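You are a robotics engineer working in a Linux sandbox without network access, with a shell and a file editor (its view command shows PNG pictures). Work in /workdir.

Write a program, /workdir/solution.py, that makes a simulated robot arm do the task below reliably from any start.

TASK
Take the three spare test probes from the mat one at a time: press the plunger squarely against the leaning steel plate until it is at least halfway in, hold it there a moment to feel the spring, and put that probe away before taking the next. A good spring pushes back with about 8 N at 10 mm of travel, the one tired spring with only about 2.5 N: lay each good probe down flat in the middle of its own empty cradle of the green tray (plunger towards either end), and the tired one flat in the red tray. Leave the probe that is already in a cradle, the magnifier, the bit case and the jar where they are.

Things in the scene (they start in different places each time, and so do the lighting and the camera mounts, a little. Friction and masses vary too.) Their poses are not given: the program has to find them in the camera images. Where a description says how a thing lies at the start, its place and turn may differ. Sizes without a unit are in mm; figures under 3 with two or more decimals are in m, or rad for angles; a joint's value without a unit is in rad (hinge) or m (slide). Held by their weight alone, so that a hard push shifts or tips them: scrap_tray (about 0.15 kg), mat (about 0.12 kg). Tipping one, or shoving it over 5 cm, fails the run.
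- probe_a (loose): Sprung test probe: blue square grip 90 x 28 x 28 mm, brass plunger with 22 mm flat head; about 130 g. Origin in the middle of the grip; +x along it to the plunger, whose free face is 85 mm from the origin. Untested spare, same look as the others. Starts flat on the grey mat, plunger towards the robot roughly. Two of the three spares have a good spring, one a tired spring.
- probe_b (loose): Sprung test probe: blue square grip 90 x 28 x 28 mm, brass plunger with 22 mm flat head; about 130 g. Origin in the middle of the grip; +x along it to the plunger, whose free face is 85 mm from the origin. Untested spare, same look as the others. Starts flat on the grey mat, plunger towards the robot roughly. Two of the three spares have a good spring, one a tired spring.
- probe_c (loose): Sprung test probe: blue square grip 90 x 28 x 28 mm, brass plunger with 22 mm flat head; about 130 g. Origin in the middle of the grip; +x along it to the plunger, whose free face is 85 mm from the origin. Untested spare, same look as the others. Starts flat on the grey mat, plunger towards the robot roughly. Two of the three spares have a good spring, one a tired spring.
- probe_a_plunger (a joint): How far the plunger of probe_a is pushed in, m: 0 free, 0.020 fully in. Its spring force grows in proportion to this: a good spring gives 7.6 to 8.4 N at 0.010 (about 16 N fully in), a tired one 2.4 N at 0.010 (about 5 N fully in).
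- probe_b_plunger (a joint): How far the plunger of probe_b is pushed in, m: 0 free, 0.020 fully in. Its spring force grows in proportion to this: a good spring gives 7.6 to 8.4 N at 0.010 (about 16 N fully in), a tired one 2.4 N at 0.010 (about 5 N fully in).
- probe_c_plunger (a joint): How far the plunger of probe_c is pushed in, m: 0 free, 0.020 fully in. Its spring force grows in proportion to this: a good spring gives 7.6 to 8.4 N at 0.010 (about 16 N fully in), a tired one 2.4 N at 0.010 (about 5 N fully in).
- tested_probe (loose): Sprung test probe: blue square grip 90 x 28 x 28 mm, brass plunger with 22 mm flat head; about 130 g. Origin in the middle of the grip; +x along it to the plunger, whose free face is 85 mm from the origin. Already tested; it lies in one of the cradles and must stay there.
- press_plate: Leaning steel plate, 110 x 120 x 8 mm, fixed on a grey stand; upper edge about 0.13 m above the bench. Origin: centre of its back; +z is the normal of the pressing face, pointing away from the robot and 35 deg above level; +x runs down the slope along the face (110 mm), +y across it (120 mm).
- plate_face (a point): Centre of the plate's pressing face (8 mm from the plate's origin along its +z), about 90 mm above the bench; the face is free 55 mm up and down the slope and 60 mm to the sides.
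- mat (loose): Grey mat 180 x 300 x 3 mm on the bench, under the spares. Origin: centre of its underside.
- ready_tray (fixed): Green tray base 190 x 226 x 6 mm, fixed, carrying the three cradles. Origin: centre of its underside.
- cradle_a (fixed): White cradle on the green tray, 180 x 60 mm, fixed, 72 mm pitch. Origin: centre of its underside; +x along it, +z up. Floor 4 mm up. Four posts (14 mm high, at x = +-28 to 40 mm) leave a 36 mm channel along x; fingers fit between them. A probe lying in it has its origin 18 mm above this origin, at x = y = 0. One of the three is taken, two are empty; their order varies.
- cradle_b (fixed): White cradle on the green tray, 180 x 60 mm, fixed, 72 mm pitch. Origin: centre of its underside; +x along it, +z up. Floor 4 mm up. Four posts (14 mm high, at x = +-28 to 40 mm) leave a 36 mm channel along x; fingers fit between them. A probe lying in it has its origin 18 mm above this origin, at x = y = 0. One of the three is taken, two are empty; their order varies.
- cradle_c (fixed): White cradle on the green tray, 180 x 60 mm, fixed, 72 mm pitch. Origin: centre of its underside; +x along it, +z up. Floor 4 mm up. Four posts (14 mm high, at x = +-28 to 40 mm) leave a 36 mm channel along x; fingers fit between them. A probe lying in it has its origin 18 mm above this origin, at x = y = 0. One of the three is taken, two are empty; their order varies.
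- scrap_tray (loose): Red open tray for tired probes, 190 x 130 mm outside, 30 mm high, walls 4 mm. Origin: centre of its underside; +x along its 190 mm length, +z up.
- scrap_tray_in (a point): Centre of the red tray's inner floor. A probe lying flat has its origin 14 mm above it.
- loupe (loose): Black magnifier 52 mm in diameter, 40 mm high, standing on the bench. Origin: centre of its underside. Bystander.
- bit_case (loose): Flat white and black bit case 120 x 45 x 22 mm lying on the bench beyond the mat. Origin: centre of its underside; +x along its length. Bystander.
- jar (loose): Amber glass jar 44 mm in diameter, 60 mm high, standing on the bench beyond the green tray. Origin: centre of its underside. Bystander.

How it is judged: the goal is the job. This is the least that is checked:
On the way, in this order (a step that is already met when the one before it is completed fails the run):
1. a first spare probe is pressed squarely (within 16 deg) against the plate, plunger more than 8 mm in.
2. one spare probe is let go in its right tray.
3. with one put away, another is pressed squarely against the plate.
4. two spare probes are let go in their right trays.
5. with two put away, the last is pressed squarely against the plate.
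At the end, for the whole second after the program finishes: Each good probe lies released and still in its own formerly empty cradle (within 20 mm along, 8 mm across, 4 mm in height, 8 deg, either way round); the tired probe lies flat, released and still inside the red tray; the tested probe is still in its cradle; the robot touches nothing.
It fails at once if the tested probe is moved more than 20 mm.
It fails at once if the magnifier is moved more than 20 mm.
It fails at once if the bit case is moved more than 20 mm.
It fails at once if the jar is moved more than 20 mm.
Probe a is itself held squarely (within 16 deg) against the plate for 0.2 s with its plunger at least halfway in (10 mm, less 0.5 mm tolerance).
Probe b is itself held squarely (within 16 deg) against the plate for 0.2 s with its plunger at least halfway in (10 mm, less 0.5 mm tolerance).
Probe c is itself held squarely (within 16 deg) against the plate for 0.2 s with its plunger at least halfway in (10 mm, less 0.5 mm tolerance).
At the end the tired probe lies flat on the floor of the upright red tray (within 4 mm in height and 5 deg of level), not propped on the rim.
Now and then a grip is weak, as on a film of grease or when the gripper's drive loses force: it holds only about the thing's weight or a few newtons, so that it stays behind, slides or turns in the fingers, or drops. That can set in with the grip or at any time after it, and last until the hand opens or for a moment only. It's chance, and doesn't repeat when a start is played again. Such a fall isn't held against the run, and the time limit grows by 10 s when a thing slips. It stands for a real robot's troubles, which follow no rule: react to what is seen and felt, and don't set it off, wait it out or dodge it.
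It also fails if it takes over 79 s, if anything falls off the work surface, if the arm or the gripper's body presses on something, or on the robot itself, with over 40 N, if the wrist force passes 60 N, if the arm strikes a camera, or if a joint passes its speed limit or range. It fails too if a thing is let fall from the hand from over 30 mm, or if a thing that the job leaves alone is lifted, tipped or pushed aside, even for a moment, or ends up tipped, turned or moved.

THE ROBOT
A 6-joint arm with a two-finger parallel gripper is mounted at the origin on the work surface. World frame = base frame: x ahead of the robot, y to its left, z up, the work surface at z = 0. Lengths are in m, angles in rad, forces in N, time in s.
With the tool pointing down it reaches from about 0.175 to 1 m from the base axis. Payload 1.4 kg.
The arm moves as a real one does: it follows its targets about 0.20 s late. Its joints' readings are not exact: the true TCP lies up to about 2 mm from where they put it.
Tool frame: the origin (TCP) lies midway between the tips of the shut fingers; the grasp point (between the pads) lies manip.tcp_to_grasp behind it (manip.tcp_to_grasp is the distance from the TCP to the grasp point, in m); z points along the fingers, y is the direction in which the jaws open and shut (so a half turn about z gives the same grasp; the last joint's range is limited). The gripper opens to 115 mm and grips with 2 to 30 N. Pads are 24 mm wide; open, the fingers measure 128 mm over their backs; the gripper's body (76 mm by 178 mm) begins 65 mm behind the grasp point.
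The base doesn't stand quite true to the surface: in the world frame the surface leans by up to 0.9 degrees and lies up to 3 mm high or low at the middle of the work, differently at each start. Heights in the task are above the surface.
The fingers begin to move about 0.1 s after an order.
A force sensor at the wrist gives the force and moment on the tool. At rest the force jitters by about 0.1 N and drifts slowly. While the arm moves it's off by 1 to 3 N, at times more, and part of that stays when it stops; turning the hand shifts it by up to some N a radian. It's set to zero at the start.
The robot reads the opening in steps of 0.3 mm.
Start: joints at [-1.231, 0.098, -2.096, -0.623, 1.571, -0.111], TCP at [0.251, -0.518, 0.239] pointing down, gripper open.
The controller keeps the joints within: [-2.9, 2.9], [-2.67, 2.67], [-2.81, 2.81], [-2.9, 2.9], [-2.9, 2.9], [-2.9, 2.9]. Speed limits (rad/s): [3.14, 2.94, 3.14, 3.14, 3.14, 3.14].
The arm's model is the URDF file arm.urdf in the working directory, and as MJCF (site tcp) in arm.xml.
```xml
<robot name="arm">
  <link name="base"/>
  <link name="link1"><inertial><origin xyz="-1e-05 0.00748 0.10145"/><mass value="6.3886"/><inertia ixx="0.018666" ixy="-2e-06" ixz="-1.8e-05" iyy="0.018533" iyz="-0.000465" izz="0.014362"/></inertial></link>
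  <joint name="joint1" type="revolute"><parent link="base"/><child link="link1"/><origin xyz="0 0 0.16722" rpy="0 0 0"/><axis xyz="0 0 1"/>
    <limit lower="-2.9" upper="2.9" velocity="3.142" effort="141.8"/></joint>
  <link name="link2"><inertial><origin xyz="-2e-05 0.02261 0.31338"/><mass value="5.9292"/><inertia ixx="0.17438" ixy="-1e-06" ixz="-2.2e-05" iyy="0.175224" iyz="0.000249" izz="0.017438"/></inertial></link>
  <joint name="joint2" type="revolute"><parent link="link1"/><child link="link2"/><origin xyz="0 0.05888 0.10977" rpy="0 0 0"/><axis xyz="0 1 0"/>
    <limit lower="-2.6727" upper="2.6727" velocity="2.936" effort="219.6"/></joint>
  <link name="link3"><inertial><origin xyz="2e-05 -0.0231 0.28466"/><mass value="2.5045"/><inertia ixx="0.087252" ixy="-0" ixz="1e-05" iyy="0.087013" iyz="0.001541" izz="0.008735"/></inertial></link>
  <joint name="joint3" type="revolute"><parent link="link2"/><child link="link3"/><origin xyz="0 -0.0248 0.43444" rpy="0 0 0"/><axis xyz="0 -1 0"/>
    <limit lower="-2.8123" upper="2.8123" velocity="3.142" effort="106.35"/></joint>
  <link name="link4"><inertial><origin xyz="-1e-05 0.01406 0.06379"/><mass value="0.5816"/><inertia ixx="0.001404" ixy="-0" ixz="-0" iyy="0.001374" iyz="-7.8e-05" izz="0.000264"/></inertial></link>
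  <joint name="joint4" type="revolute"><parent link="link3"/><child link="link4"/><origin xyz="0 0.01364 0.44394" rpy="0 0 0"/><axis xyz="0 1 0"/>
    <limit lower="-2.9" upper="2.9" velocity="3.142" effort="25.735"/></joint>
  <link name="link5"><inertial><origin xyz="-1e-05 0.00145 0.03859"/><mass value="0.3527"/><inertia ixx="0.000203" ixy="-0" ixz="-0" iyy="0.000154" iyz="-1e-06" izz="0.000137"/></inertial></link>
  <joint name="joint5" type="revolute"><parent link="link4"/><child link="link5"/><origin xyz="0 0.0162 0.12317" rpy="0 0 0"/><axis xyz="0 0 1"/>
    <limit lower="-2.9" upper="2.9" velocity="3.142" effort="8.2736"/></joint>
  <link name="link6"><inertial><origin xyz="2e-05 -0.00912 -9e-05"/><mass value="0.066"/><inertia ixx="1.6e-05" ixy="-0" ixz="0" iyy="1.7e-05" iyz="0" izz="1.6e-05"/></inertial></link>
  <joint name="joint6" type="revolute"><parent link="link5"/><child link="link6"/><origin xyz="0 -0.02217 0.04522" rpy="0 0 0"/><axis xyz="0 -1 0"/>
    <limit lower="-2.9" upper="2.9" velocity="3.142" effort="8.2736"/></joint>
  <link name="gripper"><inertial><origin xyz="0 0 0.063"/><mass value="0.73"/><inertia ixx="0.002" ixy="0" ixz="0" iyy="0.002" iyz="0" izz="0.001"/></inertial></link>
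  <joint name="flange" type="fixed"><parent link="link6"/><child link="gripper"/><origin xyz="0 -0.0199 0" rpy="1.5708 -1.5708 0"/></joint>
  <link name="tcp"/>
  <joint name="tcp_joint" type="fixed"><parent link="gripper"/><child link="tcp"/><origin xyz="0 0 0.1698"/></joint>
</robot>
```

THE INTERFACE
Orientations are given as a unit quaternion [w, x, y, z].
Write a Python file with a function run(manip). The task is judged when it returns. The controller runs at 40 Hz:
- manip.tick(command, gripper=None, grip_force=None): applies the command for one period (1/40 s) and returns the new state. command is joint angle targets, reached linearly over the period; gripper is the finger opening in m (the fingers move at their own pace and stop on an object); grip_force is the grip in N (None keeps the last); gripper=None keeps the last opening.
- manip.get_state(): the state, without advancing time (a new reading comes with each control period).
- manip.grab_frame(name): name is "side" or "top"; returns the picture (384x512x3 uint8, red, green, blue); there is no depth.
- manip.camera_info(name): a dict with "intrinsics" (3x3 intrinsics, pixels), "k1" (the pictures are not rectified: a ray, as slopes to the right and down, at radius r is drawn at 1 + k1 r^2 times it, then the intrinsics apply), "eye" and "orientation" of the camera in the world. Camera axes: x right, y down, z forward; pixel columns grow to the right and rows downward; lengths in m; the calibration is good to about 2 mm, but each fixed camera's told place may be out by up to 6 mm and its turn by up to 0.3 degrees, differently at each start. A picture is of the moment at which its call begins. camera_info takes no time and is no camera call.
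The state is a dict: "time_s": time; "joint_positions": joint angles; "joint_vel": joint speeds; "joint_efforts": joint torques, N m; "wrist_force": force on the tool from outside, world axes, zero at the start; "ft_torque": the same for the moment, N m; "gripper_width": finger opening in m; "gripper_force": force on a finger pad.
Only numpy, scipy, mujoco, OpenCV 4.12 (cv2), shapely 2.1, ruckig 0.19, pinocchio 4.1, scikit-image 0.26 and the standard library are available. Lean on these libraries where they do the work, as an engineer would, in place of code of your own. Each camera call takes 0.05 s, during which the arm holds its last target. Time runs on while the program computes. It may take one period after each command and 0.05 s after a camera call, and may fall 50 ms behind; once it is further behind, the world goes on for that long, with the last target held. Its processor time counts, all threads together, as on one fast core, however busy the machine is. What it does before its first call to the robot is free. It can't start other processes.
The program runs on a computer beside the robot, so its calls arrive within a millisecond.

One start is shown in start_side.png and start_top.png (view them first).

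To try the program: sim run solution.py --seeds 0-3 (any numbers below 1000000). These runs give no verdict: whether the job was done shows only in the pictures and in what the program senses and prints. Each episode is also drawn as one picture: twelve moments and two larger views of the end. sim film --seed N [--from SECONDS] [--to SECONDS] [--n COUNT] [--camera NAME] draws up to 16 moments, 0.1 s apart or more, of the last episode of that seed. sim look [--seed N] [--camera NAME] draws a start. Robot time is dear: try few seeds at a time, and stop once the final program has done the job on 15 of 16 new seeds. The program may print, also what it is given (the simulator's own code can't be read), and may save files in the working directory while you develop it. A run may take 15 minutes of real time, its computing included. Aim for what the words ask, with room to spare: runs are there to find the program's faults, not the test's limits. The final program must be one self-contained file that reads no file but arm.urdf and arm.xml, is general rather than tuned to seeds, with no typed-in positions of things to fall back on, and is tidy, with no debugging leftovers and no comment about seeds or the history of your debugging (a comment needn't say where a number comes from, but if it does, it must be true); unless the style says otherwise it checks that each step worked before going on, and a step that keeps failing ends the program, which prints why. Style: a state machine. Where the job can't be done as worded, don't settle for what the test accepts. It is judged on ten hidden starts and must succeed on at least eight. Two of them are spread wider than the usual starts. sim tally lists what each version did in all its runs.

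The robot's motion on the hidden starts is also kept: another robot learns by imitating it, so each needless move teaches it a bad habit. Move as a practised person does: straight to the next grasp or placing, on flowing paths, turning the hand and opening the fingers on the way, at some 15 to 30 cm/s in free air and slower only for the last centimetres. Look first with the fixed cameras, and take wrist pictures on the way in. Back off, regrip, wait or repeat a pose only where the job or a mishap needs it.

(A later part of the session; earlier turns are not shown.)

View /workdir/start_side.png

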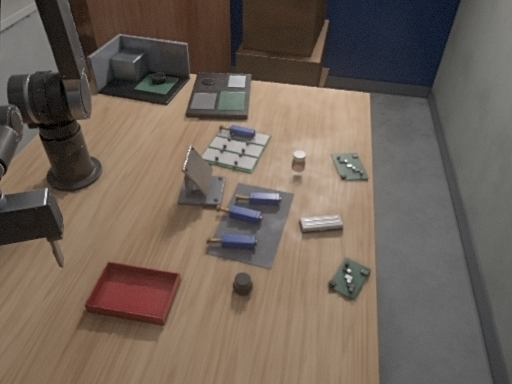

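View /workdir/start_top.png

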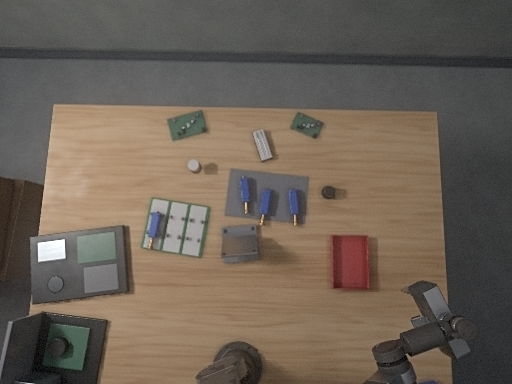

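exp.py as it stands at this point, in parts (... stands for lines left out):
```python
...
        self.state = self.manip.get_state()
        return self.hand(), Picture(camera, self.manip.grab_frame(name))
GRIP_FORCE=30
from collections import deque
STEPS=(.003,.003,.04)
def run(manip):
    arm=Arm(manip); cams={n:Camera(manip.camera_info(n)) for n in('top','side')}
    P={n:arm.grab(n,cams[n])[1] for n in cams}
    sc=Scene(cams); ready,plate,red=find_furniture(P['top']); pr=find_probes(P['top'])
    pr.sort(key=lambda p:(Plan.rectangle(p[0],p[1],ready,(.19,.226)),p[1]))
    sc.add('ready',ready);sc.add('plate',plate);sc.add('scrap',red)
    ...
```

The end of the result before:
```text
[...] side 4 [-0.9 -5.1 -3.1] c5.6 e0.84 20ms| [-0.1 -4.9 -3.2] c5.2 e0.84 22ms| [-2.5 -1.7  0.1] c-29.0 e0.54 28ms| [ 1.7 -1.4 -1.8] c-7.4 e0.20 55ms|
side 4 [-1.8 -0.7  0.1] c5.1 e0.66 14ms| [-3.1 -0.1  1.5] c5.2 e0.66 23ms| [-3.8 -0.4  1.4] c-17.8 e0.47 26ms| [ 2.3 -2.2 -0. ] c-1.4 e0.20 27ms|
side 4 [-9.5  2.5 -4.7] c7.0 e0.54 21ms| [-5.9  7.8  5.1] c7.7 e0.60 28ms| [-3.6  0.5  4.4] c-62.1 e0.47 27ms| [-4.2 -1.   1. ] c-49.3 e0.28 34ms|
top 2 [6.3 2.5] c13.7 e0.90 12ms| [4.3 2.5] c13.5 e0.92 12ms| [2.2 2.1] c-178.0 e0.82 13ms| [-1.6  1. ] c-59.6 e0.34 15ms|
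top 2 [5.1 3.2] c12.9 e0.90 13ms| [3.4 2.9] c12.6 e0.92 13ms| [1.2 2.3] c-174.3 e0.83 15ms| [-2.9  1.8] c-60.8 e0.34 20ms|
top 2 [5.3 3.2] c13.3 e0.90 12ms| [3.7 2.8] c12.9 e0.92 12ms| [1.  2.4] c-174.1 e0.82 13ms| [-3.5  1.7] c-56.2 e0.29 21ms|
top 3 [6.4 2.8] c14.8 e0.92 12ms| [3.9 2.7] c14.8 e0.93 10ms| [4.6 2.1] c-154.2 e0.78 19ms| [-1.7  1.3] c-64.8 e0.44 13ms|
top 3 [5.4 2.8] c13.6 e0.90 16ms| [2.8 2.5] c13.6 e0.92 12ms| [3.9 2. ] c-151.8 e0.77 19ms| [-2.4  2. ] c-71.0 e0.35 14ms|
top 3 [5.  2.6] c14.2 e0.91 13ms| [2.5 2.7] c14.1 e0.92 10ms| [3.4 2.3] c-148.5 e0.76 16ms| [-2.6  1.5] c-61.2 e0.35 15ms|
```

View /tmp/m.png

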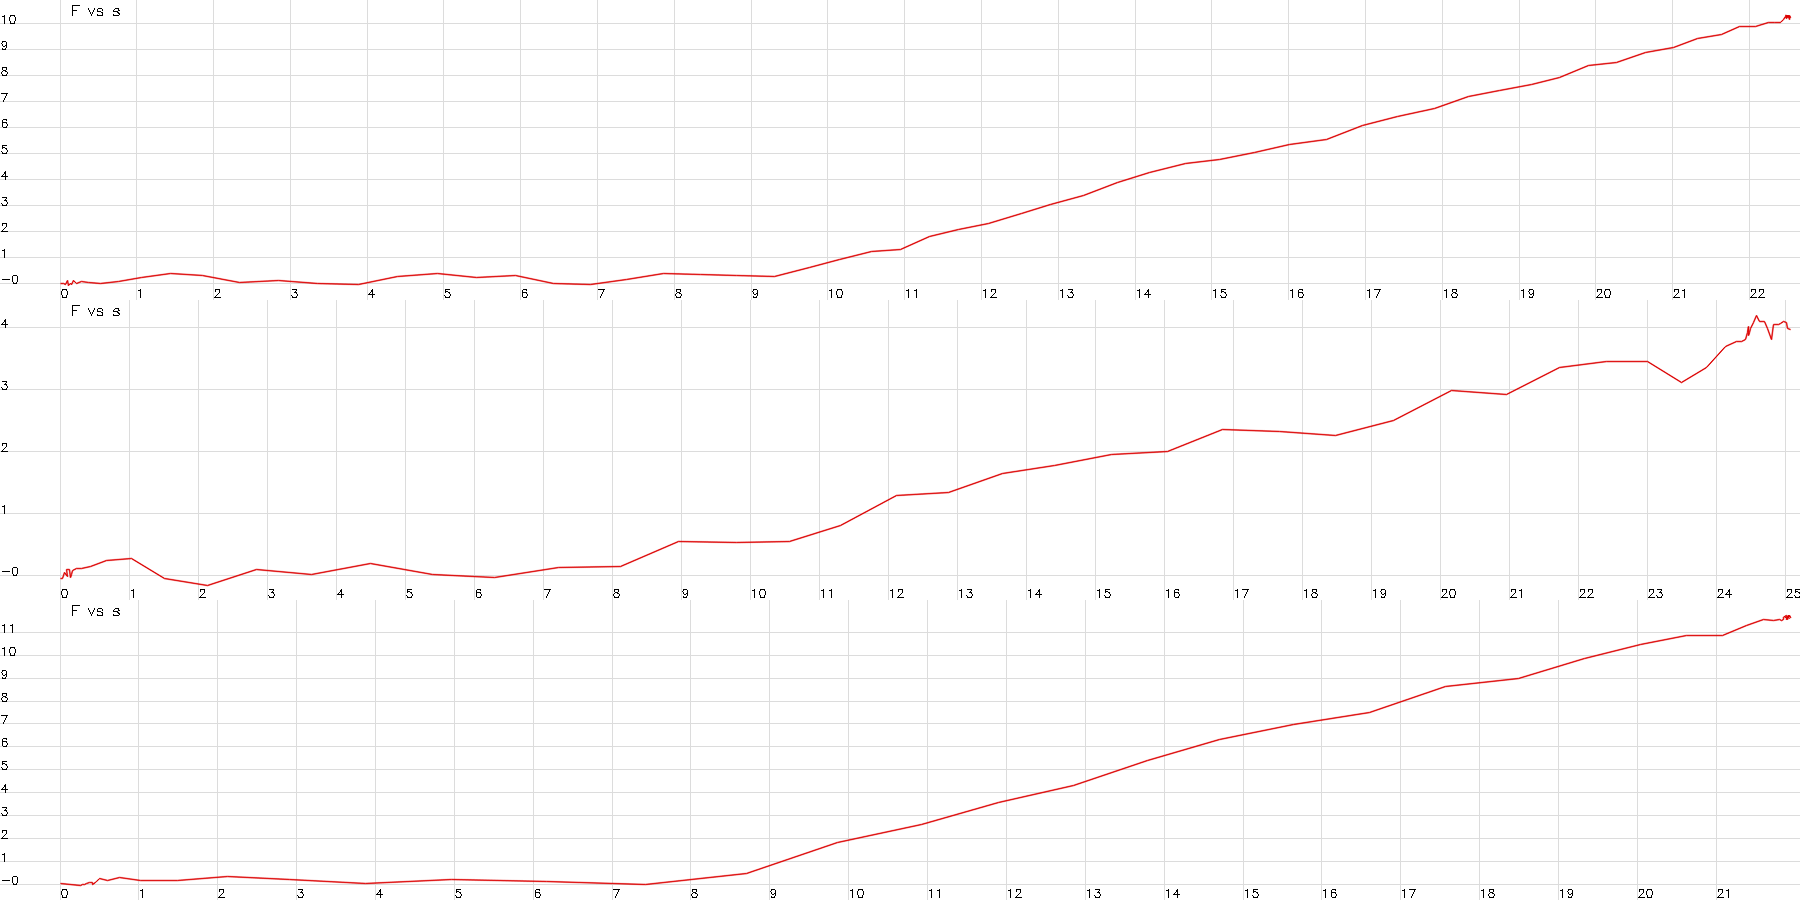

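```bash
cd /workdir/dev; python3 - <<'E'
s=open('part1.py').read()
s=s.replace('import cv2\n','from collections import deque\nfrom dataclasses import dataclass\nfrom itertools import product\n\nimport cv2\n',1)
s=s.replace('import least_squares','import least_squares, linear_sum_assignment')
s=s.replace('''ON_MAT, IN_CRADLE, IN_SCRAP = 0.017, 0.024, 0.018   # height of a lying probe's origin
''','''ON_MAT, IN_CRADLE, IN_SCRAP = 0.017, 0.024, 0.018   # height of a lying probe's origin
SCRAP_OFFSET = 0.018                    # centres the whole probe, plunger and all, in the red tray
SPRINGS = {"good": 800.0, "tired": 240.0}           # N/m

FIRM_GRIP, LIGHT_GRIP = 30.0, 6.0       # N; a light grip lets the probe pivot
CARRY_HEIGHT = 0.12                     # of the grasp point; clears all but the plate
STANDOFF = 0.014                        # gap to the plate at which the press begins
PRESS_TRAVEL, LEAST_TRAVEL = 0.0145, 0.012
ARM_GIVE = 0.00027                      # m/N by which the arm yields along the probe
TRIES = 5                               # grasps of one probe before giving up
''')
s=s.replace('''    """The job cannot go on."""
''','''    """The job cannot go on."""


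class Dropped(Exception):
    """The fingers have closed on nothing."""


class Blocked(Exception):
    """The hand has met something on its way."""
''')
a=s.index('GRIP = np.array([box((0, 0, 0), PROBE'); b=s.index('STAND = np')
s=s[:a]+'''GRIP = np.array([box((0, 0, 0), PROBE_SIZE)])
PLUNGER = np.array([box((-0.063, 0, 0), (0.036, 0.011, 0.011)), box((-0.083, 0, 0), (0.004, 0.02, 0.02))])
PROBE = np.r_[PLUNGER, GRIP]
# In the hand the two halves of the grip are lit differently. The last box is the tail's brass stud.
HELD_GRIP = np.array([box((0.0225 * s, 0, 0), (0.045, 0.028, 0.028)) for s in SIDES]
                     + [box((0.048, 0, 0), (0.006, 0.011, 0.011))])
'''+s[b:]
a=s.index('SCRAP_TRAY = np'); b=s.index('# ---------------------------------------------------------------- pictures')
s=s[:a]+'''STAND_SOLIDS = STAND[[0, 3, 4]]
POSTS = np.array([box((0.034 * i, y + 0.024 * j, 0.017), (0.012, 0.012, 0.014))
                  for y, i, j in product(CRADLE_Y, SIDES, SIDES)])
SCRAP_TRAY = np.array([box((0, 0, 0.015), (0.19, 0.13, 0.03))])
SCRAP_WALLS = np.array([box((0.093 * s, 0, 0.015), (0.004, 0.13, 0.03)) for s in SIDES]
                       + [box((0, 0.063 * s, 0.015), (0.19, 0.004, 0.03)) for s in SIDES])
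PALM_BOUNDS = np.array([box((0, 0, 0.11), (0.076, 0.178, 0.09))])      # for keeping clear
PALM_SHELL = np.array([box((0, 0, 0.103), (0.05, 0.178, 0.07))])       # as it shows in pictures


def fingers(opening):
    return np.array([box((0, s * (opening / 2 + 0.0035), 0.0268), (0.024, 0.007, 0.0765)) for s in SIDES])


'''+s[b:]
s=s.replace('2.0, LM)','2.0, 6.0)').replace('2.0, LS)','2.0, 0.1)').replace('4.0, LL)','4.0, 0.2)').replace('LM,LS,LL=6,.1,.2\n','')
s=s.replace('''        self.magenta = (red + blue) / 2 - green ''','''        self.warmth = self.warm / (self.soft + 10)   # about the same in light and shade
        self.magenta = (red + blue) / 2 - green ''')
s=s.replace('''        self.explained = 1 - self.error ** 2 / (self.seen.var(1).mean() + 1e-9)
''','''        self.explained = 1 - self.error ** 2 / (self.seen.var(1).mean() + 1e-9)
        cover = paint(self.camera, model(self.x), self.visible, self.pixels, self.blur)[0].sum(0)
        core = (cover * self.unhidden) ** 6
        self.in_view = (cover * self.unhidden).sum() / cover.sum()
        self.warmth = core @ picture.warmth[rows, columns] / (core.sum() + 1e-9)
        self.is_blue = self.warmth < -0.2
''').replace('''        self.area = cover.sum()
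        self.contrast = cover.sum(1) @ colours[:len(cover), 0] / (self.area + 1e-9)
''','')
a=s.index('    @classmethod\n    def blobs'); b=s.index('def find_furniture')
s=s[:a]+'''
def find_probes(top):
    """Rough (x, y, yaw) of the four blue grips in the top picture; the yaw is up to a half turn."""
    plan = Plan(top.camera, 0.028)
    blue = np.clip(-plan(top.warmth) / 0.25 - 0.8, 0, 1) * np.clip(plan(top.magenta) / 4, 0, 1)
    found = []
    for _ in range(4):
        found.append(Plan.match(blue, [(0, 0, 0.09, 0.028, 1.3), (0, 0, 0.114, 0.056, -0.3)],
                                range(-90, 90, 10), "probe", 0.3))
        blue *= 1 - Plan.rectangle(Plan.X, Plan.Y, found[-1], (0.1, 0.036))
    return found


def brass_ahead(picture, T):
    """How much yellower than its sides the picture is where a probe at T has its plunger."""
    spots = np.array([[(x, y, 0) for x in np.linspace(-0.083, -0.06, 6)] for y in (0, -0.018, 0.018)])
    pixels = np.float32(picture.camera.project(apply(T, spots)))
    yellow = (picture.warm - 4 * picture.magenta) / (picture.soft + 10)
    middle, left, right = cv2.remap(yellow, pixels, None, cv2.INTER_LINEAR).mean(1)
    return middle - (left + right) / 2


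'''+s[b:]
s=s.replace('warmth = plan(top.warm) / (plan(top.soft) + 10)','warmth = plan(top.warmth)')
a=s.index('    plan = Plan(top.camera, 0.02)\n'); b=s.index('# ---------------------------------------------------------------- scene')
s=s[:a]+'''    return ready, plate


def find_scrap_tray(top):
    """Rough (x, y, yaw) of the red tray in the top picture."""
    red = np.clip(Plan(top.camera, 0.02)(top.magenta) / 10 - 1.5, 0, 1)
    return Plan.match(red, [(0, 0, 0.19, 0.13, 2), (0, 0, 0.22, 0.16, -1)], range(-90, 90, 10), "red tray", 0.4)


'''+s[b:]
s=s.replace('self.mean, self.cov, self.slots, self.heights = np.zeros(0), np.zeros((0, 0)), {}, {}','self.mean, self.cov, self.slots = np.zeros(0), np.zeros((0, 0)), {}')
a=s.index('    def add(self'); b=s.index('    def value(')
s=s[:a]+'''    def add(self, name, place, height=0.0, lies_flat=True):
        """Starts afresh with a thing at about (x, y, yaw), its origin at height above the bench."""
        free = not lies_flat
        self.reset(name, (*place[:2], height, place[2], 0), (0.03, 0.03, 0.012 * free, 0.3, 0.25 * free))

'''+s[b:]
a=s.index('    def on_bench('); b=s.index('    def update(')
s=s[:a]+'''    def on_bench(self, place, state=None):
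        """World pose of (x, y, height above the bench, yaw, pitch)."""
        level, roll, pitch = self.value("bench", state)
        x, y = place[:2]
        z = level + roll * (y - self.MIDDLE[1]) - pitch * (x - self.MIDDLE[0])
        return pose((x, y, z), (roll, pitch, 0)) @ upright(0, 0, *place[2:])

    def pose(self, name, state=None):
        return self.on_bench(self.value(name, state), state)

    def boxes(self, name, model):
        return apply(self.pose(name), model)

'''+s[b:]
open('part1.py','w').write(s)

s=open('part2.py').read()
s=s.replace('''def timed(path, top_speed=0.29, arrival=0.05):
    """One hand pose per control period along the path, from rest to rest."""''','''def timed(path, top_speed=0.29, arrival=0.05, stop=True):
    """One hand pose per control period along the path, slowing to the arrival speed at its end."""''')
s=s.replace('1e-6)), 0]','1e-6)), 0 if stop else arrival]')
s=s.replace('''    progress = np.interp(np.arange(-3, times[-1] / DT + 5) * DT, times, run)
''','''    progress = np.interp(np.arange(-3, times[-1] / DT + (5 if stop else 1)) * DT, times, run)
''')
s=s.replace('self.opening = self.state["gripper_width"]','self.opening, self.grip = self.state["gripper_width"], FIRM_GRIP').replace('grip_force=GRIP_FORCE','grip_force=self.grip')
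s=s.replace('''        self.forces = deque(''','''        self.holding = False
        self.forces = deque(''')
a=s.index('    def spare_range'); b=s.index('    def tick')
s=s[:a]+'''    def can_take(self, target):
        """Whether the hand gets to target with joint range to spare and the wrist above the plate."""
        heading = np.arctan2(target[1], target[0])
        joints = self.solve(target, np.r_[heading, self.joints[1:5], heading - target[3]])
        return joints is not None and (self.LIMITS - abs(joints)).min() > 0.1 and self.data.oMi[4].translation[2] > 0.18

    def links(self):
        """Rough boxes round the arm's links, for telling what it hides."""
        hand = self.hand()
        ends = [self.data.oMi[i].translation.copy() for i in (3, 4, 6)] + [apply(hand, (0, 0, 0.13))]
        boxes = []
        for a, b, thickness in zip(ends, ends[1:], (0.12, 0.09, 0.06)):
            x, y, z = b - a
            along = upright(*(a + b) / 2, np.arctan2(y, x), -np.arctan2(z, np.hypot(x, y)))
            boxes.append(box((0, 0, 0), (np.linalg.norm(b - a) + 0.06, thickness, thickness), along))
        return np.r_[apply(hand, np.r_[fingers(self.width), PALM_SHELL]), boxes]

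'''+s[b:]
a=s.index('    def lag(')
s=s[:a].rstrip()+'''
        if self.holding and self.width < 0.022:
            self.holding = False
            raise Dropped

    def wait(self, seconds):
        for _ in range(round(seconds / DT)):
            self.tick()

    def settle(self, within):
        """Waits, but not for long, until the hand has caught up with its target."""
        for _ in range(16):
            if np.linalg.norm(self.hand()[:3, 3] - self.target[:3]) < within:
                break
            self.tick()

    def halt(self, back=(0, 0, 0)):
        """Gives up the rest of the way that the hand lags behind."""
        here = coordinates(self.hand(), self.target[3])
        here[:3] += back
        self.tick(here)

    def follow(self, poses, force_limit=14.0):
        """Runs through the poses; raises Blocked if the wrist force grows by force_limit."""
        before = self.force(8)
        for target in poses:
            self.tick(target)
            push = self.force(1) - before
            if np.linalg.norm(push) > force_limit:
                self.halt(0.003 * push / np.linalg.norm(push))
                raise Blocked

    def grab(self, name, camera):
        self.state = self.manip.get_state()
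        return Picture(camera, self.manip.grab_frame(name))
'''
open('part2.py','w').write(s)
E
cat > part3.py <<'E'


# ---------------------------------------------------------------- the job

def fit_spring(depths, forces):
    """Explains the force along the probe by one of the two springs.

    Depth is counted from where contact is expected. Returns the kind of spring, the depth at
    which contact began and the misfit in N.
    """
    onsets = np.arange(-0.012, 0.012, 0.00025)
    travel = np.maximum(np.array(depths) - onsets[:, None], 0)
    options = []
    for kind, rate in SPRINGS.items():
        misfit = (np.array(forces) - rate * travel).std(1)
        cost = min(len(depths), 20) * (misfit / 0.3) ** 2 + (onsets / 0.003) ** 2
        options.append((cost.min(), kind, onsets[cost.argmin()], misfit[cost.argmin()]))
    return min(options)[1:]


@dataclass
class Spare:
    name: str
    home: np.ndarray            # (x, y, height, yaw, pitch) where it lay on the mat
    spring: str = None          # "good" or "tired" once it is tested
    cradle: float = None        # y in the green tray of the cradle that it was laid in
    put_away: bool = False
    grasps: int = 0


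class Job:
    """The state machine. Every state is a method that returns the next state.

    survey -> approach -> grasp -> present -> press -> put_away -> approach ... -> finish
    A probe that has slipped in the fingers goes through put_back, a lost one through search.
    """
    LYING_STEPS = (0.003, 0.003, 0.04)
    BARE_HAND = surface_points(np.r_[PALM_BOUNDS, fingers(0.06)], 0.02)
    PALM_POINTS = surface_points(PALM_BOUNDS)
    PROBE_POINTS = surface_points(PROBE, 0.02)

    def __init__(self, manip):
        self.arm = Arm(manip)
        self.cameras = {name: Camera(manip.camera_info(name)) for name in ("top", "side")}
        self.scene = Scene(self.cameras)
        self.spares, self.empty_cradles = [], []
        self.probe = None               # the spare being worked on
        self.unchecked = None           # the spare last put away, until it has been seen in place
        self.reversed = False           # whether the plunger points along the hand's +x
        self.way_out = UP               # direction in which the hand leaves its present place
        self.seen_in_hand = None        # the held probe as last seen from the side

    def run(self):
        state = self.survey
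        while state:
            try:
                state = state()
            except Dropped:
                self.report("lost from the fingers")
                state = self.search
            except Blocked:
                self.report("the hand met something")
                state = self.recover

    def report(self, text):
        print(f"{self.arm.state['time_s']:5.1f} s  {self.probe.name}: {text}")

    # ------------------------------------------------------------ seeing

    def pictures(self):
        return {view: self.arm.grab(view, camera) for view, camera in self.cameras.items()}

    def lying_probes(self, but=None):
        names = ["tested probe"] + [spare.name for spare in self.spares]
        return [name for name in names if name != but]

    def backdrop(self, but):
        """The coloured things that may show round the probe named but."""
        return ([self.scene.boxes("green tray", READY_TRAY), self.scene.boxes("red tray", SCRAP_TRAY)]
                + [self.scene.boxes(name, GRIP) for name in self.lying_probes(but)])

    def fit_lying(self, picture, name, model, modes, free=(0, 1, 3), **still):
        """Fits the free coordinates of a thing on the bench, in one mode after the other."""
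        place, free = self.scene.value(name).copy(), list(free)

        def placed(x):
            place[free] = x
            return self.scene.on_bench(place)

        for mode in modes:
            fit = Fit(picture, mode, lambda x: apply(placed(x), model), place[free],
                      np.array([0.003, 0.003, 0.003, 0.04, 0.04])[free], **still)
            fitted = placed(fit.x)
        if DEBUG: print("  fit", name, np.round(place, 4), "expl %.2f view %.2f warmth %.2f" % (fit.explained, fit.in_view, fit.warmth))
        return fit, fitted

    def take_in(self, view, name, fitted, noise):
        return self.scene.sight(view, name, lambda state: self.scene.pose(name, state), fitted, noise)

    def fit_probe(self, picture, name, free=(0, 1, 3), front=()):
        """Fits a lying probe. Red outshines its magenta, so in the red tray other channels serve."""
        near_red = np.linalg.norm(self.scene.value(name)[:2] - self.scene.value("red tray")[:2]) < 0.14
        return self.fit_lying(picture, name, GRIP, ["soft" if near_red else "magenta"], free,
                              behind=self.backdrop(name), front=front)

    def sight_probe(self, view, picture, name, **options):
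        fit, fitted = self.fit_probe(picture, name, **options)
        noise = (0.35, 0.45, 0.02) if view == "top" else (0.6, 0.7, 0.035)
        return fit.is_blue and self.take_in(view, name, fitted, noise)

    def orient_probe(self, pictures, name, bias):
        """Settles at which end the plunger is; bias favours the present guess."""
        T = self.scene.pose(name)
        if sum(brass_ahead(p, T) - brass_ahead(p, T @ HALF_TURN) for p in pictures.values()) + bias < 0:
            x, y, height, yaw, pitch = self.scene.value(name)
            self.scene.reset(name, (x, y, height, wrap(yaw + np.pi), -pitch), (0.002, 0.002, 0.002, 0.02, 0.02))

    def in_hand(self, state=None):
        """Pose of the held probe in the hand's frame."""
        along, height, pitch = self.scene.value("held", state)
        T = upright(along, 0, height, 0, pitch)
        return T @ HALF_TURN if self.reversed else T

    def fit_held(self, view, start):
        """Takes a picture and fits the held probe: (along, height, pitch), from the top (along, across)."""
        picture = self.arm.grab(view, self.cameras[view])
        hand = self.arm.hand()
        turn = HALF_TURN if self.reversed else EYE
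        both = apply(hand, fingers(self.arm.width))
        far, near = both[np.argsort(-np.linalg.norm(both.mean(1) - picture.camera.pose[:3, 3], axis=1))]
        still = dict(behind=self.backdrop(self.probe.name) + [[far]], front=[[near], apply(hand, PALM_SHELL)])

        def attempt(placed, start, steps):
            fit = Fit(picture, "magenta", lambda x: apply(placed(x), HELD_GRIP), start, steps, **still)
            if DEBUG: print("  held", view, np.round(fit.x, 4), "expl %.2f view %.2f warmth %.2f" % (fit.explained, fit.in_view, fit.warmth))
            return fit, placed(fit.x)

        if view == "top":
            return attempt(lambda x: hand @ upright(*x, start[1], 0, start[2]) @ turn, (start[0], 0), (0.003, 0.003))

        def from_side(start):
            return attempt(lambda x: hand @ upright(x[0], 0, x[1], 0, x[2]) @ turn, start, (0.003, 0.003, 0.04))

        fit, fitted = from_side(start)
        if not fit.is_blue or abs(fit.x[2] - start[2]) > 0.15 or np.linalg.norm(fit.x[:2] - start[:2]) > 0.012:
            fit, fitted = from_side(self.coarse_held(picture, hand, still["front"]))
        return fit, fitted

    def coarse_held(self, picture, hand, front):
        """The (along, height, pitch) in the hand that covers most blue, whatever slip there was."""
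        blue = np.clip(-picture.warmth / 0.25 - 0.5, 0, 1) - 0.3
        for corners in np.concatenate(front + [self.scene.boxes(name, GRIP) for name in self.lying_probes(self.probe.name)]):
            cv2.fillConvexPoly(blue, cv2.convexHull(np.int32(np.round(picture.camera.project(corners)))), 0)
        spots = np.array(list(product(np.linspace(-0.04, 0.04, 9), [0], (-0.011, 0, 0.011))))
        options = [(slide * np.cos(pitch) + sink * np.sin(pitch), sink * np.cos(pitch) - slide * np.sin(pitch), pitch)
                   for pitch in self.scene.value("held")[2] + np.radians(range(-100, 61, 10))
                   for slide in np.arange(-0.03, 0.041, 0.007) for sink in (-0.018, -0.011, -0.004, 0.003)]
        points = np.array([apply(upright(x, 0, z, 0, pitch), spots) for x, z, pitch in options])
        pixels = np.float32(picture.camera.project(apply(hand, points)))
        return np.array(options[cv2.remap(blue, pixels, None, cv2.INTER_LINEAR).sum(1).argmax()])

    def sight_held(self, view, fitted, noise, gate):
        hand = self.arm.hand()
        return self.scene.sight(view, "held", lambda state: hand @ self.in_hand(state), fitted, noise, gate)

    def has_slipped(self):
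        """Looks at the held probe from the side and brings its pose in the hand up to date."""
        before = self.scene.value("held").copy()
        fit, fitted = self.fit_held("side", before)
        if not fit.is_blue:
            return True
        self.seen_in_hand = fit.x
        if self.sight_held("side", fitted, (0.7, 0.6, 0.04), gate=4):
            return False
        self.scene.reset("held", fit.x, (0.02, 0.02, 0.3))
        self.sight_held("side", fitted, (0.7, 0.6, 0.04), gate=np.inf)
        change = self.scene.value("held") - before
        return np.linalg.norm(change[:2]) > 0.007 or abs(change[2]) > 0.14

    def lies_right(self, spare, T):
        """Whether a spare at T is where it belongs. Notes which cradle it is in."""
        if spare.spring == "tired":
            ends = apply(inv(self.scene.pose("red tray")) @ T, [(-PROBE_REACH, 0, 0), (0.05, 0, 0)])
            return (abs(ends[:, :2]) < (0.092, 0.052)).all()
        x, y, height, yaw, pitch = coordinates(inv(self.scene.pose("green tray")) @ T)
        cradle = min(self.free_cradles(spare), key=lambda middle: abs(middle - y), default=np.inf)
        if (spare.spring != "good" or abs(x) > 0.014 or abs(y - cradle) > 0.007 or abs(wrap(yaw, np.pi)) > 0.12
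                or height > IN_CRADLE + 0.005 or abs(pitch) > 0.1):
            return False
        spare.cradle = cradle
        return True

    def check_last_placing(self):
        """Looks whether the spare last put away lies right; if not, it is the next to be fetched."""
        spare, self.unchecked = self.unchecked, None
        for view, camera in self.cameras.items() if spare else ():
            picture = self.arm.grab(view, camera)
            fit, fitted = self.fit_probe(picture, spare.name, front=[self.arm.links()])
            if fit.in_view < 0.7:
                continue
            if fit.is_blue and self.lies_right(spare, fitted):
                return True
            self.probe, spare.put_away, spare.cradle = spare, False, None
            self.report("does not lie right")
            return False
        return True

    # ------------------------------------------------------------ planning

    def free_cradles(self, spare):
        return [y for y in self.empty_cradles if all(other is spare or other.cradle != y for other in self.spares)]

    def hand_for(self, probe_pose, in_hand):
        T = probe_pose @ inv(in_hand)
        return coordinates(T, np.arctan2(T[1, 3], T[0, 3]))

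    def facing_plate(self, gap, in_hand):
        """Hand pose that holds the probe square to the plate with the given gap."""
        return self.hand_for(self.scene.pose("plate") @ FACE @ upright(PROBE_REACH + gap, 0, 0), in_hand)

    def in_cradle(self, y):
        return self.scene.pose("green tray") @ upright(0, y, IN_CRADLE)

    def in_scrap_tray(self):
        return self.scene.pose("red tray") @ upright(SCRAP_OFFSET, 0, IN_SCRAP)

    def palm_room(self, target):
        """Room between the plate and the gripper's body, at target and above it."""
        points = apply(upright(*target), self.PALM_POINTS)
        return min(clearance(points + UP * rise, self.scene.boxes("plate", STAND_SOLIDS)) for rise in (0, 0.02, 0.04))

    def plan_grasp(self):
        """Hand pose, opening and direction of the most natural grasp that has room enough.

        The hand leans only where its body would otherwise touch the plate, now or over a cradle.
        """
        T = self.scene.pose(self.probe.name)
        solids = np.concatenate([self.scene.boxes("plate", STAND_SOLIDS), self.scene.boxes("red tray", SCRAP_WALLS),
                                 self.scene.boxes("green tray", POSTS)]
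                                + [self.scene.boxes(name, PROBE) for name in self.lying_probes(self.probe.name)])
        solids = solids[np.linalg.norm(solids.mean(1) - T[:3, 3], axis=1) < 0.2]
        narrow = surface_points(fingers(0.036))
        cradles = self.free_cradles(self.probe) if self.probe.spring != "tired" else []
        options = []
        for flip, along, rise, lean in product((False, True), (-0.006, 0.008, 0.022, -0.02, 0.034), (0.005, 0.011),
                                               np.radians((0, 10, 20, -10, 32, -32, 44, -44))):
            frame = upright(along, 0, rise + 0.01 * abs(lean), 0, lean) @ (HALF_TURN if flip else EYE)
            target = self.hand_for(T, inv(frame))
            if not self.arm.can_take(target):
                continue
            hand = upright(*target)
            finger_room = clearance(apply(hand, narrow), solids)
            room = min(finger_room, self.palm_room(target), clearance(apply(hand, self.PALM_POINTS), solids))
            onward = 1.0
            if cradles and not flip:
                onward = max(self.palm_room(self.hand_for(self.in_cradle(y), inv(frame))) for y in cradles)
            options.append((min(room, 0.005) + min(onward, 0.006) / 4 - 0.002 * abs(lean), target,
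                            0.036 + np.clip(finger_room - 0.003, 0, 0.024), flip))
            if room >= 0.005 and (onward >= 0.006 or abs(lean) > 0.3):
                return options[-1][1:]
        if not options or max(option[0] for option in options) < 0:
            raise Failure(f"{self.probe.name} lies where the hand cannot take it")
        return max(options, key=lambda option: option[0])[1:]

    def travel(self, goal, way_in=UP, **timing):
        """One flowing move: out along way_out, across, in along way_in, clear of the plate."""
        start, points = self.arm.target, self.BARE_HAND
        if self.arm.holding:
            points = np.r_[points, apply(self.in_hand(), self.PROBE_POINTS)]
        plate, outwards = self.scene.boxes("plate", STAND_SOLIDS), self.scene.pose("plate")[:3, 0]
        hanging = max(-apply(upright(0, 0, 0, *start[3:]), points)[:, 2].min() - 0.06, 0)
        height = min(CARRY_HEIGHT + hanging, 0.05 + hanging + np.linalg.norm(goal[:2] - start[:2]))

        def room(poses):
            return clearance(np.vstack([apply(upright(*p), points) for p in poses]), plate)

        def via(end, way, rise):
            return end[:3] + (UP * max(height + rise - end[2], 0) if way is UP else way * 0.04 + UP * rise)

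        wanted, options = min(0.015, room([start, goal]) - 0.002), []
        for rise, bulge, slant in ((0, 0, 0), (0, 0.04, 0), (0.03, 0.08, 0), (0.06, 0, 0), (0.11, 0, 0), (0, 0.04, 0.12)):
            vias = [via(start, self.way_out, rise) + outwards * slant, via(goal, way_in, rise)]
            if bulge:
                vias.insert(1, (vias[0] + vias[1]) / 2 + outwards * bulge)
            vias = [v for v in vias if min(np.linalg.norm(v - start[:3]), np.linalg.norm(v - goal[:3])) > 0.005]
            straight = (0.025 if self.way_out is UP else 0.02, 0.03 if way_in is UP else 0.005)
            path = rounded_path(start, vias, goal, straight)
            options.append((room(path[::6]), path))
            if options[-1][0] >= wanted:
                break
        if DEBUG: print("  travel", [round(o[0], 3) for o in options])
        self.way_out = UP
        self.arm.follow(timed(max(options, key=lambda option: option[0])[1], **timing))
        self.way_out = way_in

    def rise(self, height):
        """Straight out of the present place."""
        goal = self.arm.target.copy()
        goal[:3] += self.way_out * max(height - goal[2], 0.03)
        self.way_out = UP
        self.arm.follow(timed(np.linspace(self.arm.target, goal, 60), arrival=0.2))

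    # ------------------------------------------------------------ laying down

    def feel_down(self, floor):
        """Lowers the hand until the probe touches. Returns how far above the floor height that was."""
        arm = self.arm
        target, lowest = arm.target.copy(), np.inf
        for _ in range(100):
            above = arm.hand()[2, 3] - floor
            if above < 0.03:
                lowest = min(lowest, arm.force(5)[2])
            if arm.force(1)[2] > lowest + (2.0 if above < 0.006 else 3.0):
                arm.tick(np.r_[target[:2], above + floor, target[3:]])
                return above
            if above < -0.008:
                break
            target[2] -= DT * np.clip(4 * (target[2] - floor), 0.016, 0.07)
            arm.tick(target)
        return above

    def lay_down(self, rest):
        """Lays the held probe down at the pose rest. Returns False if it landed on something else."""
        arm, in_hand = self.arm, self.in_hand()
        level = self.hand_for(rest, in_hand)
        pitch = np.clip(level[4], np.radians(-12), np.radians(24))
        askew = (pitch - level[4]) * (-1 if self.reversed else 1)
        # What the hand's lean cannot make up for, the probe makes up by pivoting on its lower end.
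        end = upright(-PROBE_REACH, 0, -0.011) if askew < 0 else upright(0.045, 0, -0.014)
        arc = np.array([np.r_[apply(rest @ end @ upright(0, 0, 0, 0, angle) @ inv(end), inv(in_hand)[:3, 3]), level[3], pitch]
                        for angle in np.linspace(askew, 0, 30)])
        self.travel(arc[0] + (0, 0, 0.02, 0, 0), arrival=0.07, stop=False)
        if abs(askew) > 0.1:
            arm.grip = LIGHT_GRIP
            arm.follow(timed(np.r_[np.linspace(arm.target, arc[0], 20)[:-1], arc[:-2]], top_speed=0.08))
            self.scene.reset("held", coordinates(inv(upright(*arc[-1])) @ rest @ (HALF_TURN if self.reversed else EYE))[[0, 2, 4]],
                             (0.01, 0.01, 0.1))
        above = self.feel_down(arc[-1, 2])
        if DEBUG: print("  touch above %.1f mm" % (above * 1e3))
        return above < 0.007

    def let_go(self, height):
        """Opens the fingers and notes where the probe now lies."""
        arm = self.arm
        place = coordinates(arm.hand() @ self.in_hand())
        arm.holding, arm.grip, arm.opening = False, FIRM_GRIP, 0.048
        self.scene.reset(self.probe.name, (*place[:2], height, place[3], 0), (0.004, 0.002, 0, 0.02, 0))
        for _ in range(40):
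            arm.tick()
            if arm.width > 0.034:
                return
        raise Failure("the fingers do not open")

    # ------------------------------------------------------------ states

    def survey(self):
        scene, pictures = self.scene, self.pictures()
        ready, plate = find_furniture(pictures["top"])
        scene.add("green tray", ready)
        scene.add("plate", plate)
        scene.add("red tray", find_scrap_tray(pictures["top"]))
        scene.reset("face offset", [0.0], [0.002])      # how much sooner the plate is felt than seen
        tested, *spares = sorted(find_probes(pictures["top"]), key=lambda place: np.linalg.norm(place[:2] - ready[:2]))
        scene.add("tested probe", tested, IN_CRADLE)
        for number, place in enumerate(spares, 1):
            scene.add(f"spare {number}", place, ON_MAT)
            self.spares.append(Spare(f"spare {number}", None))

        for view, picture in pictures.items():
            for name in self.lying_probes():
                if not self.sight_probe(view, picture, name) and view == "top":
                    raise Failure(f"{name} cannot be made out")
            tray = [scene.boxes("green tray", READY_TRAY)]
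            probe = [scene.boxes("tested probe", PROBE)]
            _, fitted = self.fit_lying(picture, "plate", STAND, ["soft", "sharp"], behind=tray + probe)
            if not self.take_in(view, "plate", fitted, (0.4, 0.5, 0.015)) and view == "top":
                raise Failure("the plate cannot be made out")
            _, fitted = self.fit_lying(picture, "green tray", READY_TRAY, ["magenta"],
                                       front=probe + [scene.boxes("plate", STAND_SOLIDS)])
            self.take_in(view, "green tray", fitted, (0.2, 0.25, 0.005) if view == "top" else (0.4, 0.7, 0.012))
        _, fitted = self.fit_lying(pictures["top"], "red tray", SCRAP_TRAY, ["magenta"])
        self.take_in("top", "red tray", fitted, (0.8, 0.8, 0.03))

        taken = (inv(scene.pose("green tray")) @ scene.pose("tested probe"))[1, 3]
        self.empty_cradles = [y for y in CRADLE_Y if abs(y - taken) > 0.02]
        if len(self.empty_cradles) != 2:
            raise Failure("the tested probe is not in a cradle")
        for spare in self.spares:
            self.orient_probe(pictures, spare.name, bias=0.1)
            spare.home = scene.value(spare.name).copy()
        return self.choose

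    def choose(self):
        waiting = [spare for spare in self.spares if not spare.put_away]
        if not waiting:
            return self.finish
        self.probe = min(waiting, key=lambda spare: (
            spare.spring is None, np.linalg.norm(self.scene.value(spare.name)[:2] - self.arm.target[:2])))
        return self.approach

    def approach(self):
        self.probe.grasps += 1
        if self.probe.grasps > TRIES:
            raise Failure(f"{self.probe.name} could not be handled in {TRIES} tries")
        target, opening, self.reversed = self.plan_grasp()
        self.travel(target, opening=opening)
        return self.grasp if self.check_last_placing() else self.search

    def grasp(self):
        arm, scene, name = self.arm, self.scene, self.probe.name
        arm.settle(0.006)
        opening, arm.opening = arm.opening, 0.0
        for _ in range(30):
            arm.tick()
            if arm.state["gripper_force"] > 0.8 * FIRM_GRIP or arm.width < 0.022:
                break
        if not 0.025 < arm.width < 0.032 or arm.state["gripper_force"] < 0.5 * FIRM_GRIP:
            self.report("no proper grip")
            arm.opening = opening
            arm.wait(0.35)
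            return self.search
        arm.holding = True

        hand, turn = arm.hand(), HALF_TURN if self.reversed else EYE

        def as_it_lay(state):
            return coordinates(inv(hand) @ scene.pose(name, state) @ turn)[[0, 2, 4]]

        scene.reset("held", as_it_lay(scene.mean), (0.05, 0.05, 0.5))
        scene.update(("held", "bench", name), lambda state: scene.value("held", state) - as_it_lay(state),
                     (0.0007, 0.0005, 0.01))
        along, _, pitch = scene.value("held")
        if self.reversed or abs(along) > 0.012 or not np.radians(-26) < pitch < np.radians(14):
            self.report("this grip does not suit the job")
            return self.put_back
        return self.put_away if self.probe.spring else self.present

    def present(self):
        """Brings the probe before the plate and checks how it sits in the fingers."""
        self.travel(self.facing_plate(STANDOFF + 0.004, self.in_hand()), (self.scene.pose("plate") @ FACE)[:3, 0])
        self.arm.settle(0.004)
        if self.has_slipped() or self.arm.state["gripper_force"] < 0.5 * FIRM_GRIP:
            self.report("the grip is not holding")
            return self.put_back
        fit, fitted = self.fit_held("top", self.scene.value("held"))
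        if fit.is_blue and fit.in_view > 0.3:
            self.sight_held("top", fitted, (0.3, 0.9, 1.0), gate=4)
        return self.press

    def press(self):
        """Pushes until the force shows enough travel, holds, and judges the spring."""
        arm, scene = self.arm, self.scene
        touch = self.facing_plate(scene.value("face offset")[0], self.in_hand())
        normal = (scene.pose("plate") @ FACE)[:3, 0]
        depth = start = (touch - arm.target)[:3] @ normal
        aside = arm.target - touch + np.r_[normal * start, 0, 0]
        depths, forces, held, speed = [], [], 0.0, 0.0
        while held < 0.55:
            depths.append((touch[:3] - arm.hand()[:3, 3]) @ normal)
            forces.append(arm.force(1) @ normal)
            spring, onset, misfit = fit_spring(depths, forces)
            goal = min(onset + PRESS_TRAVEL * (1 + SPRINGS[spring] * ARM_GIVE), 0.026)
            if misfit > 1.0 or forces[-1] - forces[0] > 18:
                goal = depth
            speed = np.clip(6 * (goal - depth), 0, min(speed + 0.01, 0.045))
            depth += speed * DT
            held = held + DT if speed < 0.012 else 0.0
            arm.tick(touch + aside * (1 - smoothstep((depth - start) / 0.01)) - np.r_[normal * depth, 0, 0])

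        travel, push = np.mean(depths[-8:]) - onset, np.mean(forces[-8:]) - np.mean(forces[:8])
        before = self.seen_in_hand
        fit, _ = self.fit_held("side", before)
        moved = fit.x - before
        if DEBUG: print("  press", spring, "onset %.1f travel %.1f push %.2f misfit %.2f" % (onset * 1e3, travel * 1e3, push, misfit), np.round(moved, 4))
        if fit.is_blue and (np.linalg.norm(moved[:2]) > 0.004 or abs(moved[2]) > 0.1):
            scene.reset("held", scene.value("held") + moved, (0.003, 0.003, 0.05))
            self.report("slid in the fingers while it was pressed")
            return self.put_back
        if misfit > 0.7 or travel < LEAST_TRAVEL or not 0.75 < push / (SPRINGS[spring] * travel) < 1.35:
            self.report(f"{push:.1f} N at {travel * 1000:.0f} mm fits neither spring")
            return self.put_back
        self.report(f"{push:.1f} N at {travel * 1000:.0f} mm: {spring}")
        if sum(spare.spring == spring for spare in self.spares) >= (2 if spring == "good" else 1):
            raise Failure(f"one {spring} spring too many was felt")
        self.probe.spring = spring

        contact = upright(*touch) @ upright(0, 0, 0)
        contact[:3, 3] -= normal * onset
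        scene.update(("held", "bench", "plate", "face offset"), lambda state: (
            (inv(scene.pose("plate", state) @ FACE) @ contact @ self.in_hand(state))[:1, 3]
            - PROBE_REACH - scene.value("face offset", state)), [0.0008 if spring == "good" else 0.0015], gate=4)
        return self.put_away

    def put_away(self):
        probe = self.probe
        if probe.spring == "tired":
            rest, height = self.in_scrap_tray(), IN_SCRAP
        else:
            def merit(y):
                target = self.hand_for(self.in_cradle(y), self.in_hand())
                return min(self.palm_room(target), 0.006), -np.linalg.norm(target[:3] - self.arm.target[:3])

            probe.cradle = max(self.free_cradles(probe), key=merit)
            rest, height = self.in_cradle(probe.cradle), IN_CRADLE
        for sidestep in (0, 0.0045, -0.0045):
            if self.lay_down(rest @ upright(0, sidestep, 0)):
                self.let_go(height)
                probe.put_away, self.unchecked = True, probe
                self.report("put away")
                return self.choose
            self.report("touched down too high")
            self.rise(0.07)
            self.arm.settle(0.004)
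            if self.has_slipped():
                break
        probe.cradle = None
        return self.put_back

    def put_back(self):
        """Lays the probe on its old place on the mat, to take it afresh."""
        for turn in (0, 0.5, -0.5, 1.0, -1.0):
            rest = self.scene.on_bench(self.probe.home + (0, 0, 0, turn, 0))
            if self.arm.can_take(self.hand_for(rest, self.in_hand()) * (1, 1, 1, 1, 0)):
                break
        self.lay_down(rest)
        self.let_go(ON_MAT)
        return self.search

    def recover(self):
        """Backs away from whatever was met, and finds out where the probe is."""
        self.probe.grasps += 1
        if self.probe.grasps > TRIES:
            raise Failure("the hand keeps meeting something")
        self.rise(CARRY_HEIGHT)
        if not self.arm.holding:
            return self.resurvey
        self.arm.settle(0.004)
        self.has_slipped()
        return self.put_back

    def search(self):
        """Lifts the hand a little and looks for the probe where it last lay."""
        arm, name = self.arm, self.probe.name
        arm.halt()
        self.probe.cradle = None
        place = self.scene.value(name).copy()
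        if abs(place[2] - ON_MAT) < 1e-4 and np.linalg.norm(arm.target[:2] - place[:2]) < 0.06:
            if arm.target[2] < 0.09:
                self.rise(0.1)
            arm.settle(0.01)
            picture = arm.grab("side", self.cameras["side"])
            fit, fitted = self.fit_probe(picture, name, front=[arm.links()])
            moved = coordinates(inv(self.scene.pose(name)) @ fitted)
            if fit.is_blue and fit.in_view > 0.7 and abs(moved[0]) < 0.015 and abs(moved[1]) < 0.008 and abs(moved[3]) < 0.15:
                self.scene.reset(name, place, (0.01, 0.005, 0, 0.1, 0))
                self.take_in("side", name, fitted, (0.6, 0.7, 0.035))
                return self.approach
        return self.resurvey

    def resurvey(self):
        """Clears the cameras' view and finds all probes anew, however they lie."""
        arm, scene = self.arm, self.scene
        self.travel(arm.home, arrival=0.3)
        arm.settle(0.03)
        pictures = self.pictures()
        scene.add("red tray", find_scrap_tray(pictures["top"]))
        _, fitted = self.fit_lying(pictures["top"], "red tray", SCRAP_TRAY, ["magenta"])
        self.take_in("top", "red tray", fitted, (0.8, 0.8, 0.03))

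        names, found = self.lying_probes(), find_probes(pictures["top"])
        distance = np.array([[np.linalg.norm(scene.value(name)[:2] - place[:2]) for place in found] for name in names])
        distance[names.index(self.probe.name)] = 0      # it is whichever the others leave over
        shifted = []
        for row, column in zip(*linear_sum_assignment(distance)):
            name, (x, y, yaw) = names[row], found[column]
            old_yaw = scene.value(name)[3]
            if name == self.probe.name or distance[row, column] > 0.008 or abs(wrap(yaw - old_yaw, np.pi)) > 0.2:
                scene.add(name, (x, y, old_yaw + wrap(yaw - old_yaw, np.pi)), IN_CRADLE, lies_flat=False)
                shifted.append(name)
        for name in shifted:
            if not self.sight_probe("top", pictures["top"], name):
                raise Failure(f"{name} cannot be made out")
            self.sight_probe("side", pictures["side"], name, free=(0, 1, 2, 4) if False else (0, 2, 4))
            self.orient_probe(pictures, name, bias=0.0)
        for spare in self.spares:
            if spare.name in shifted:
                spare.cradle = None
                spare.put_away = self.lies_right(spare, scene.pose(spare.name))
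        self.unchecked = None
        return self.choose

    def finish(self):
        self.rise(0.15)
        self.arm.settle(0.005)
        if not self.check_last_placing():
            return self.resurvey
        print("All three spares are tested and put away.")
        return None


def run(manip):
    try:
        Job(manip).run()
    except Failure as failure:
        print("Stopped:", failure)
E
python3 - <<'E'
s=open('/workdir/dev/part3.py').read()
s=s.replace('free=(0, 1, 2, 4) if False else (0, 2, 4)','free=self.seen_across(name)')
s=s.replace('''    def orient_probe(''','''    def seen_across(self, name):
        """The coordinates of a freely lying probe that the side camera can tell apart."""
        sight = self.scene.pose(name)[:3, 3] - self.cameras["side"].pose[:3, 3]
        end_on = abs(np.cos(self.scene.value(name)[3] - np.arctan2(sight[1], sight[0]))) > 0.8
        return (0, 2) if end_on else (0, 2, 4)

    def orient_probe(''')
s=s.replace('contact = upright(*touch) @ upright(0, 0, 0)','contact = upright(*touch)')
s=s.replace('def travel(self, goal, way_in=UP, **timing):\n        """One flowing move: out along way_out, across, in along way_in, clear of the plate."""','def travel(self, goal, way_in=UP, opening=None, **timing):\n        """One flowing move: out along way_out, across, in along way_in, clear of the plate.\n\n        The fingers go to the given opening once they are clear of where they were.\n        """')
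s=s.replace('''        self.way_out = UP
        self.arm.follow(timed(max(options, key=lambda option: option[0])[1], **timing))
''','''        self.way_out = UP
        poses = timed(max(options, key=lambda option: option[0])[1], **timing)
        if opening:
            clear = min(np.argmax(poses[:, 2] > height - 0.03) + 6, len(poses) // 2)
            self.arm.follow(poses[:clear])
            self.arm.opening, poses = opening, poses[clear:]
        self.arm.follow(poses)
''')
s=s.replace('    LYING_STEPS = (0.003, 0.003, 0.04)\n','')
open('/workdir/dev/part3.py','w').write(s)
E
cat > build.sh <<'E'
cd /workdir/dev
cat part1.py part2.py part3.py | sed 's/^DEBUG = False/DEBUG = True/' | cat - rec.py > ../exp.py
cat part1.py part2.py part3.py | grep -v DEBUG > ../solution.py
E
sh build.sh; cd ..; cat > dev/t9.py <<'E'
import sys,time; sys.path[:0]=['.','dev']
import exp; from mock import M
import numpy as np
exp.DEBUG=False
for k in range(10):
    t=time.time(); j=exp.Job(M(k)); j.survey(); t1=time.time(); j.choose(); g=j.plan_grasp()
    P=j.pictures()
    print(k,j.empty_cradles,[np.round(s.home[3],2) for s in j.spares],np.round(g[0],3),round(g[1],3),g[2],'%.2f %.3f'%(t1-t,time.time()-t1),
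      [round(float(sum(exp.brass_ahead(p,j.scene.pose(s.name))-exp.brass_ahead(p,j.scene.pose(s.name)@exp.HALF_TURN) for p in P.values())),2) for s in j.spares],
      [round(float(j.palm_room(j.hand_for(j.in_cradle(y),exp.upright(.006,0,-.005)))),3) for y in exp.CRADLE_Y])
E
OMP_NUM_THREADS=1 python3 dev/t9.py
```

```text
0 [-0.072, 0.072] [np.float64(-0.39), np.float64(-0.59), np.float64(-0.48)] [ 0.62  -0.147  0.021 -0.476  0.005] 0.06 False 1.03 0.020 [0.78, 0.88, 1.02] [0.144, 0.198, 0.26]
1 [0.0, 0.072] [np.float64(0.02), np.float64(0.12), np.float64(0.21)] [ 0.648 -0.128  0.025  0.207 -0.009] 0.06 False 1.01 0.013 [0.27, 0.17, 0.19] [0.082, 0.119, 0.177]
2 [-0.072, 0.0] [np.float64(-0.15), np.float64(-0.02), np.float64(-0.05)] [ 0.606 -0.228  0.022 -0.046 -0.   ] 0.06 False 0.73 0.014 [0.59, 0.45, 0.51] [0.106, 0.116, 0.159]
3 [-0.072, 0.072] [np.float64(0.21), np.float64(0.22), np.float64(-0.09)] [ 0.639 -0.076  0.022 -0.091  0.003] 0.06 False 0.94 0.007 [0.45, 0.43, 0.66] [0.074, 0.12, 0.183]
4 [0.0, 0.072] [np.float64(-0.14), np.float64(-0.19), np.float64(-0.31)] [ 0.582 -0.13   0.022 -0.306 -0.002] 0.06 False 1.21 0.010 [0.73, 0.43, 0.76] [-0.003, 0.069, 0.141]
5 [-0.072, 0.0] [np.float64(-0.45), np.float64(-0.15), np.float64(-0.25)] [ 0.582 -0.165  0.02  -0.253 -0.   ] 0.06 False 1.13 0.014 [0.46, 0.99, 0.69] [0.043, 0.108, 0.179]
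6 [-0.072, 0.0] [np.float64(0.19), np.float64(-0.15), np.float64(0.22)] [ 0.619 -0.17   0.02   0.223 -0.002] 0.06 False 0.93 0.011 [0.79, 0.85, 0.75] [0.102, 0.115, 0.161]
7 [0.0, 0.072] [np.float64(-0.37), np.float64(-0.34), np.float64(-0.59)] [ 0.529 -0.202  0.019 -0.592  0.007] 0.06 False 0.91 0.008 [0.78, 0.81, 0.54] [0.119, 0.121, 0.147]
8 [0.0, 0.072] [np.float64(-0.29), np.float64(-0.08), np.float64(-0.32)] [ 0.602 -0.138  0.022 -0.318 -0.001] 0.06 False 0.89 0.010 [0.78, 0.97, 1.09] [0.137, 0.172, 0.225]
9 [0.0, 0.072] [np.float64(-0.4), np.float64(0.05), np.float64(-0.1)] [ 0.663 -0.237  0.024 -0.102 -0.008] 0.06 False 1.17 0.011 [0.78, 0.71, 0.96] [0.016, 0.073, 0.144]
```

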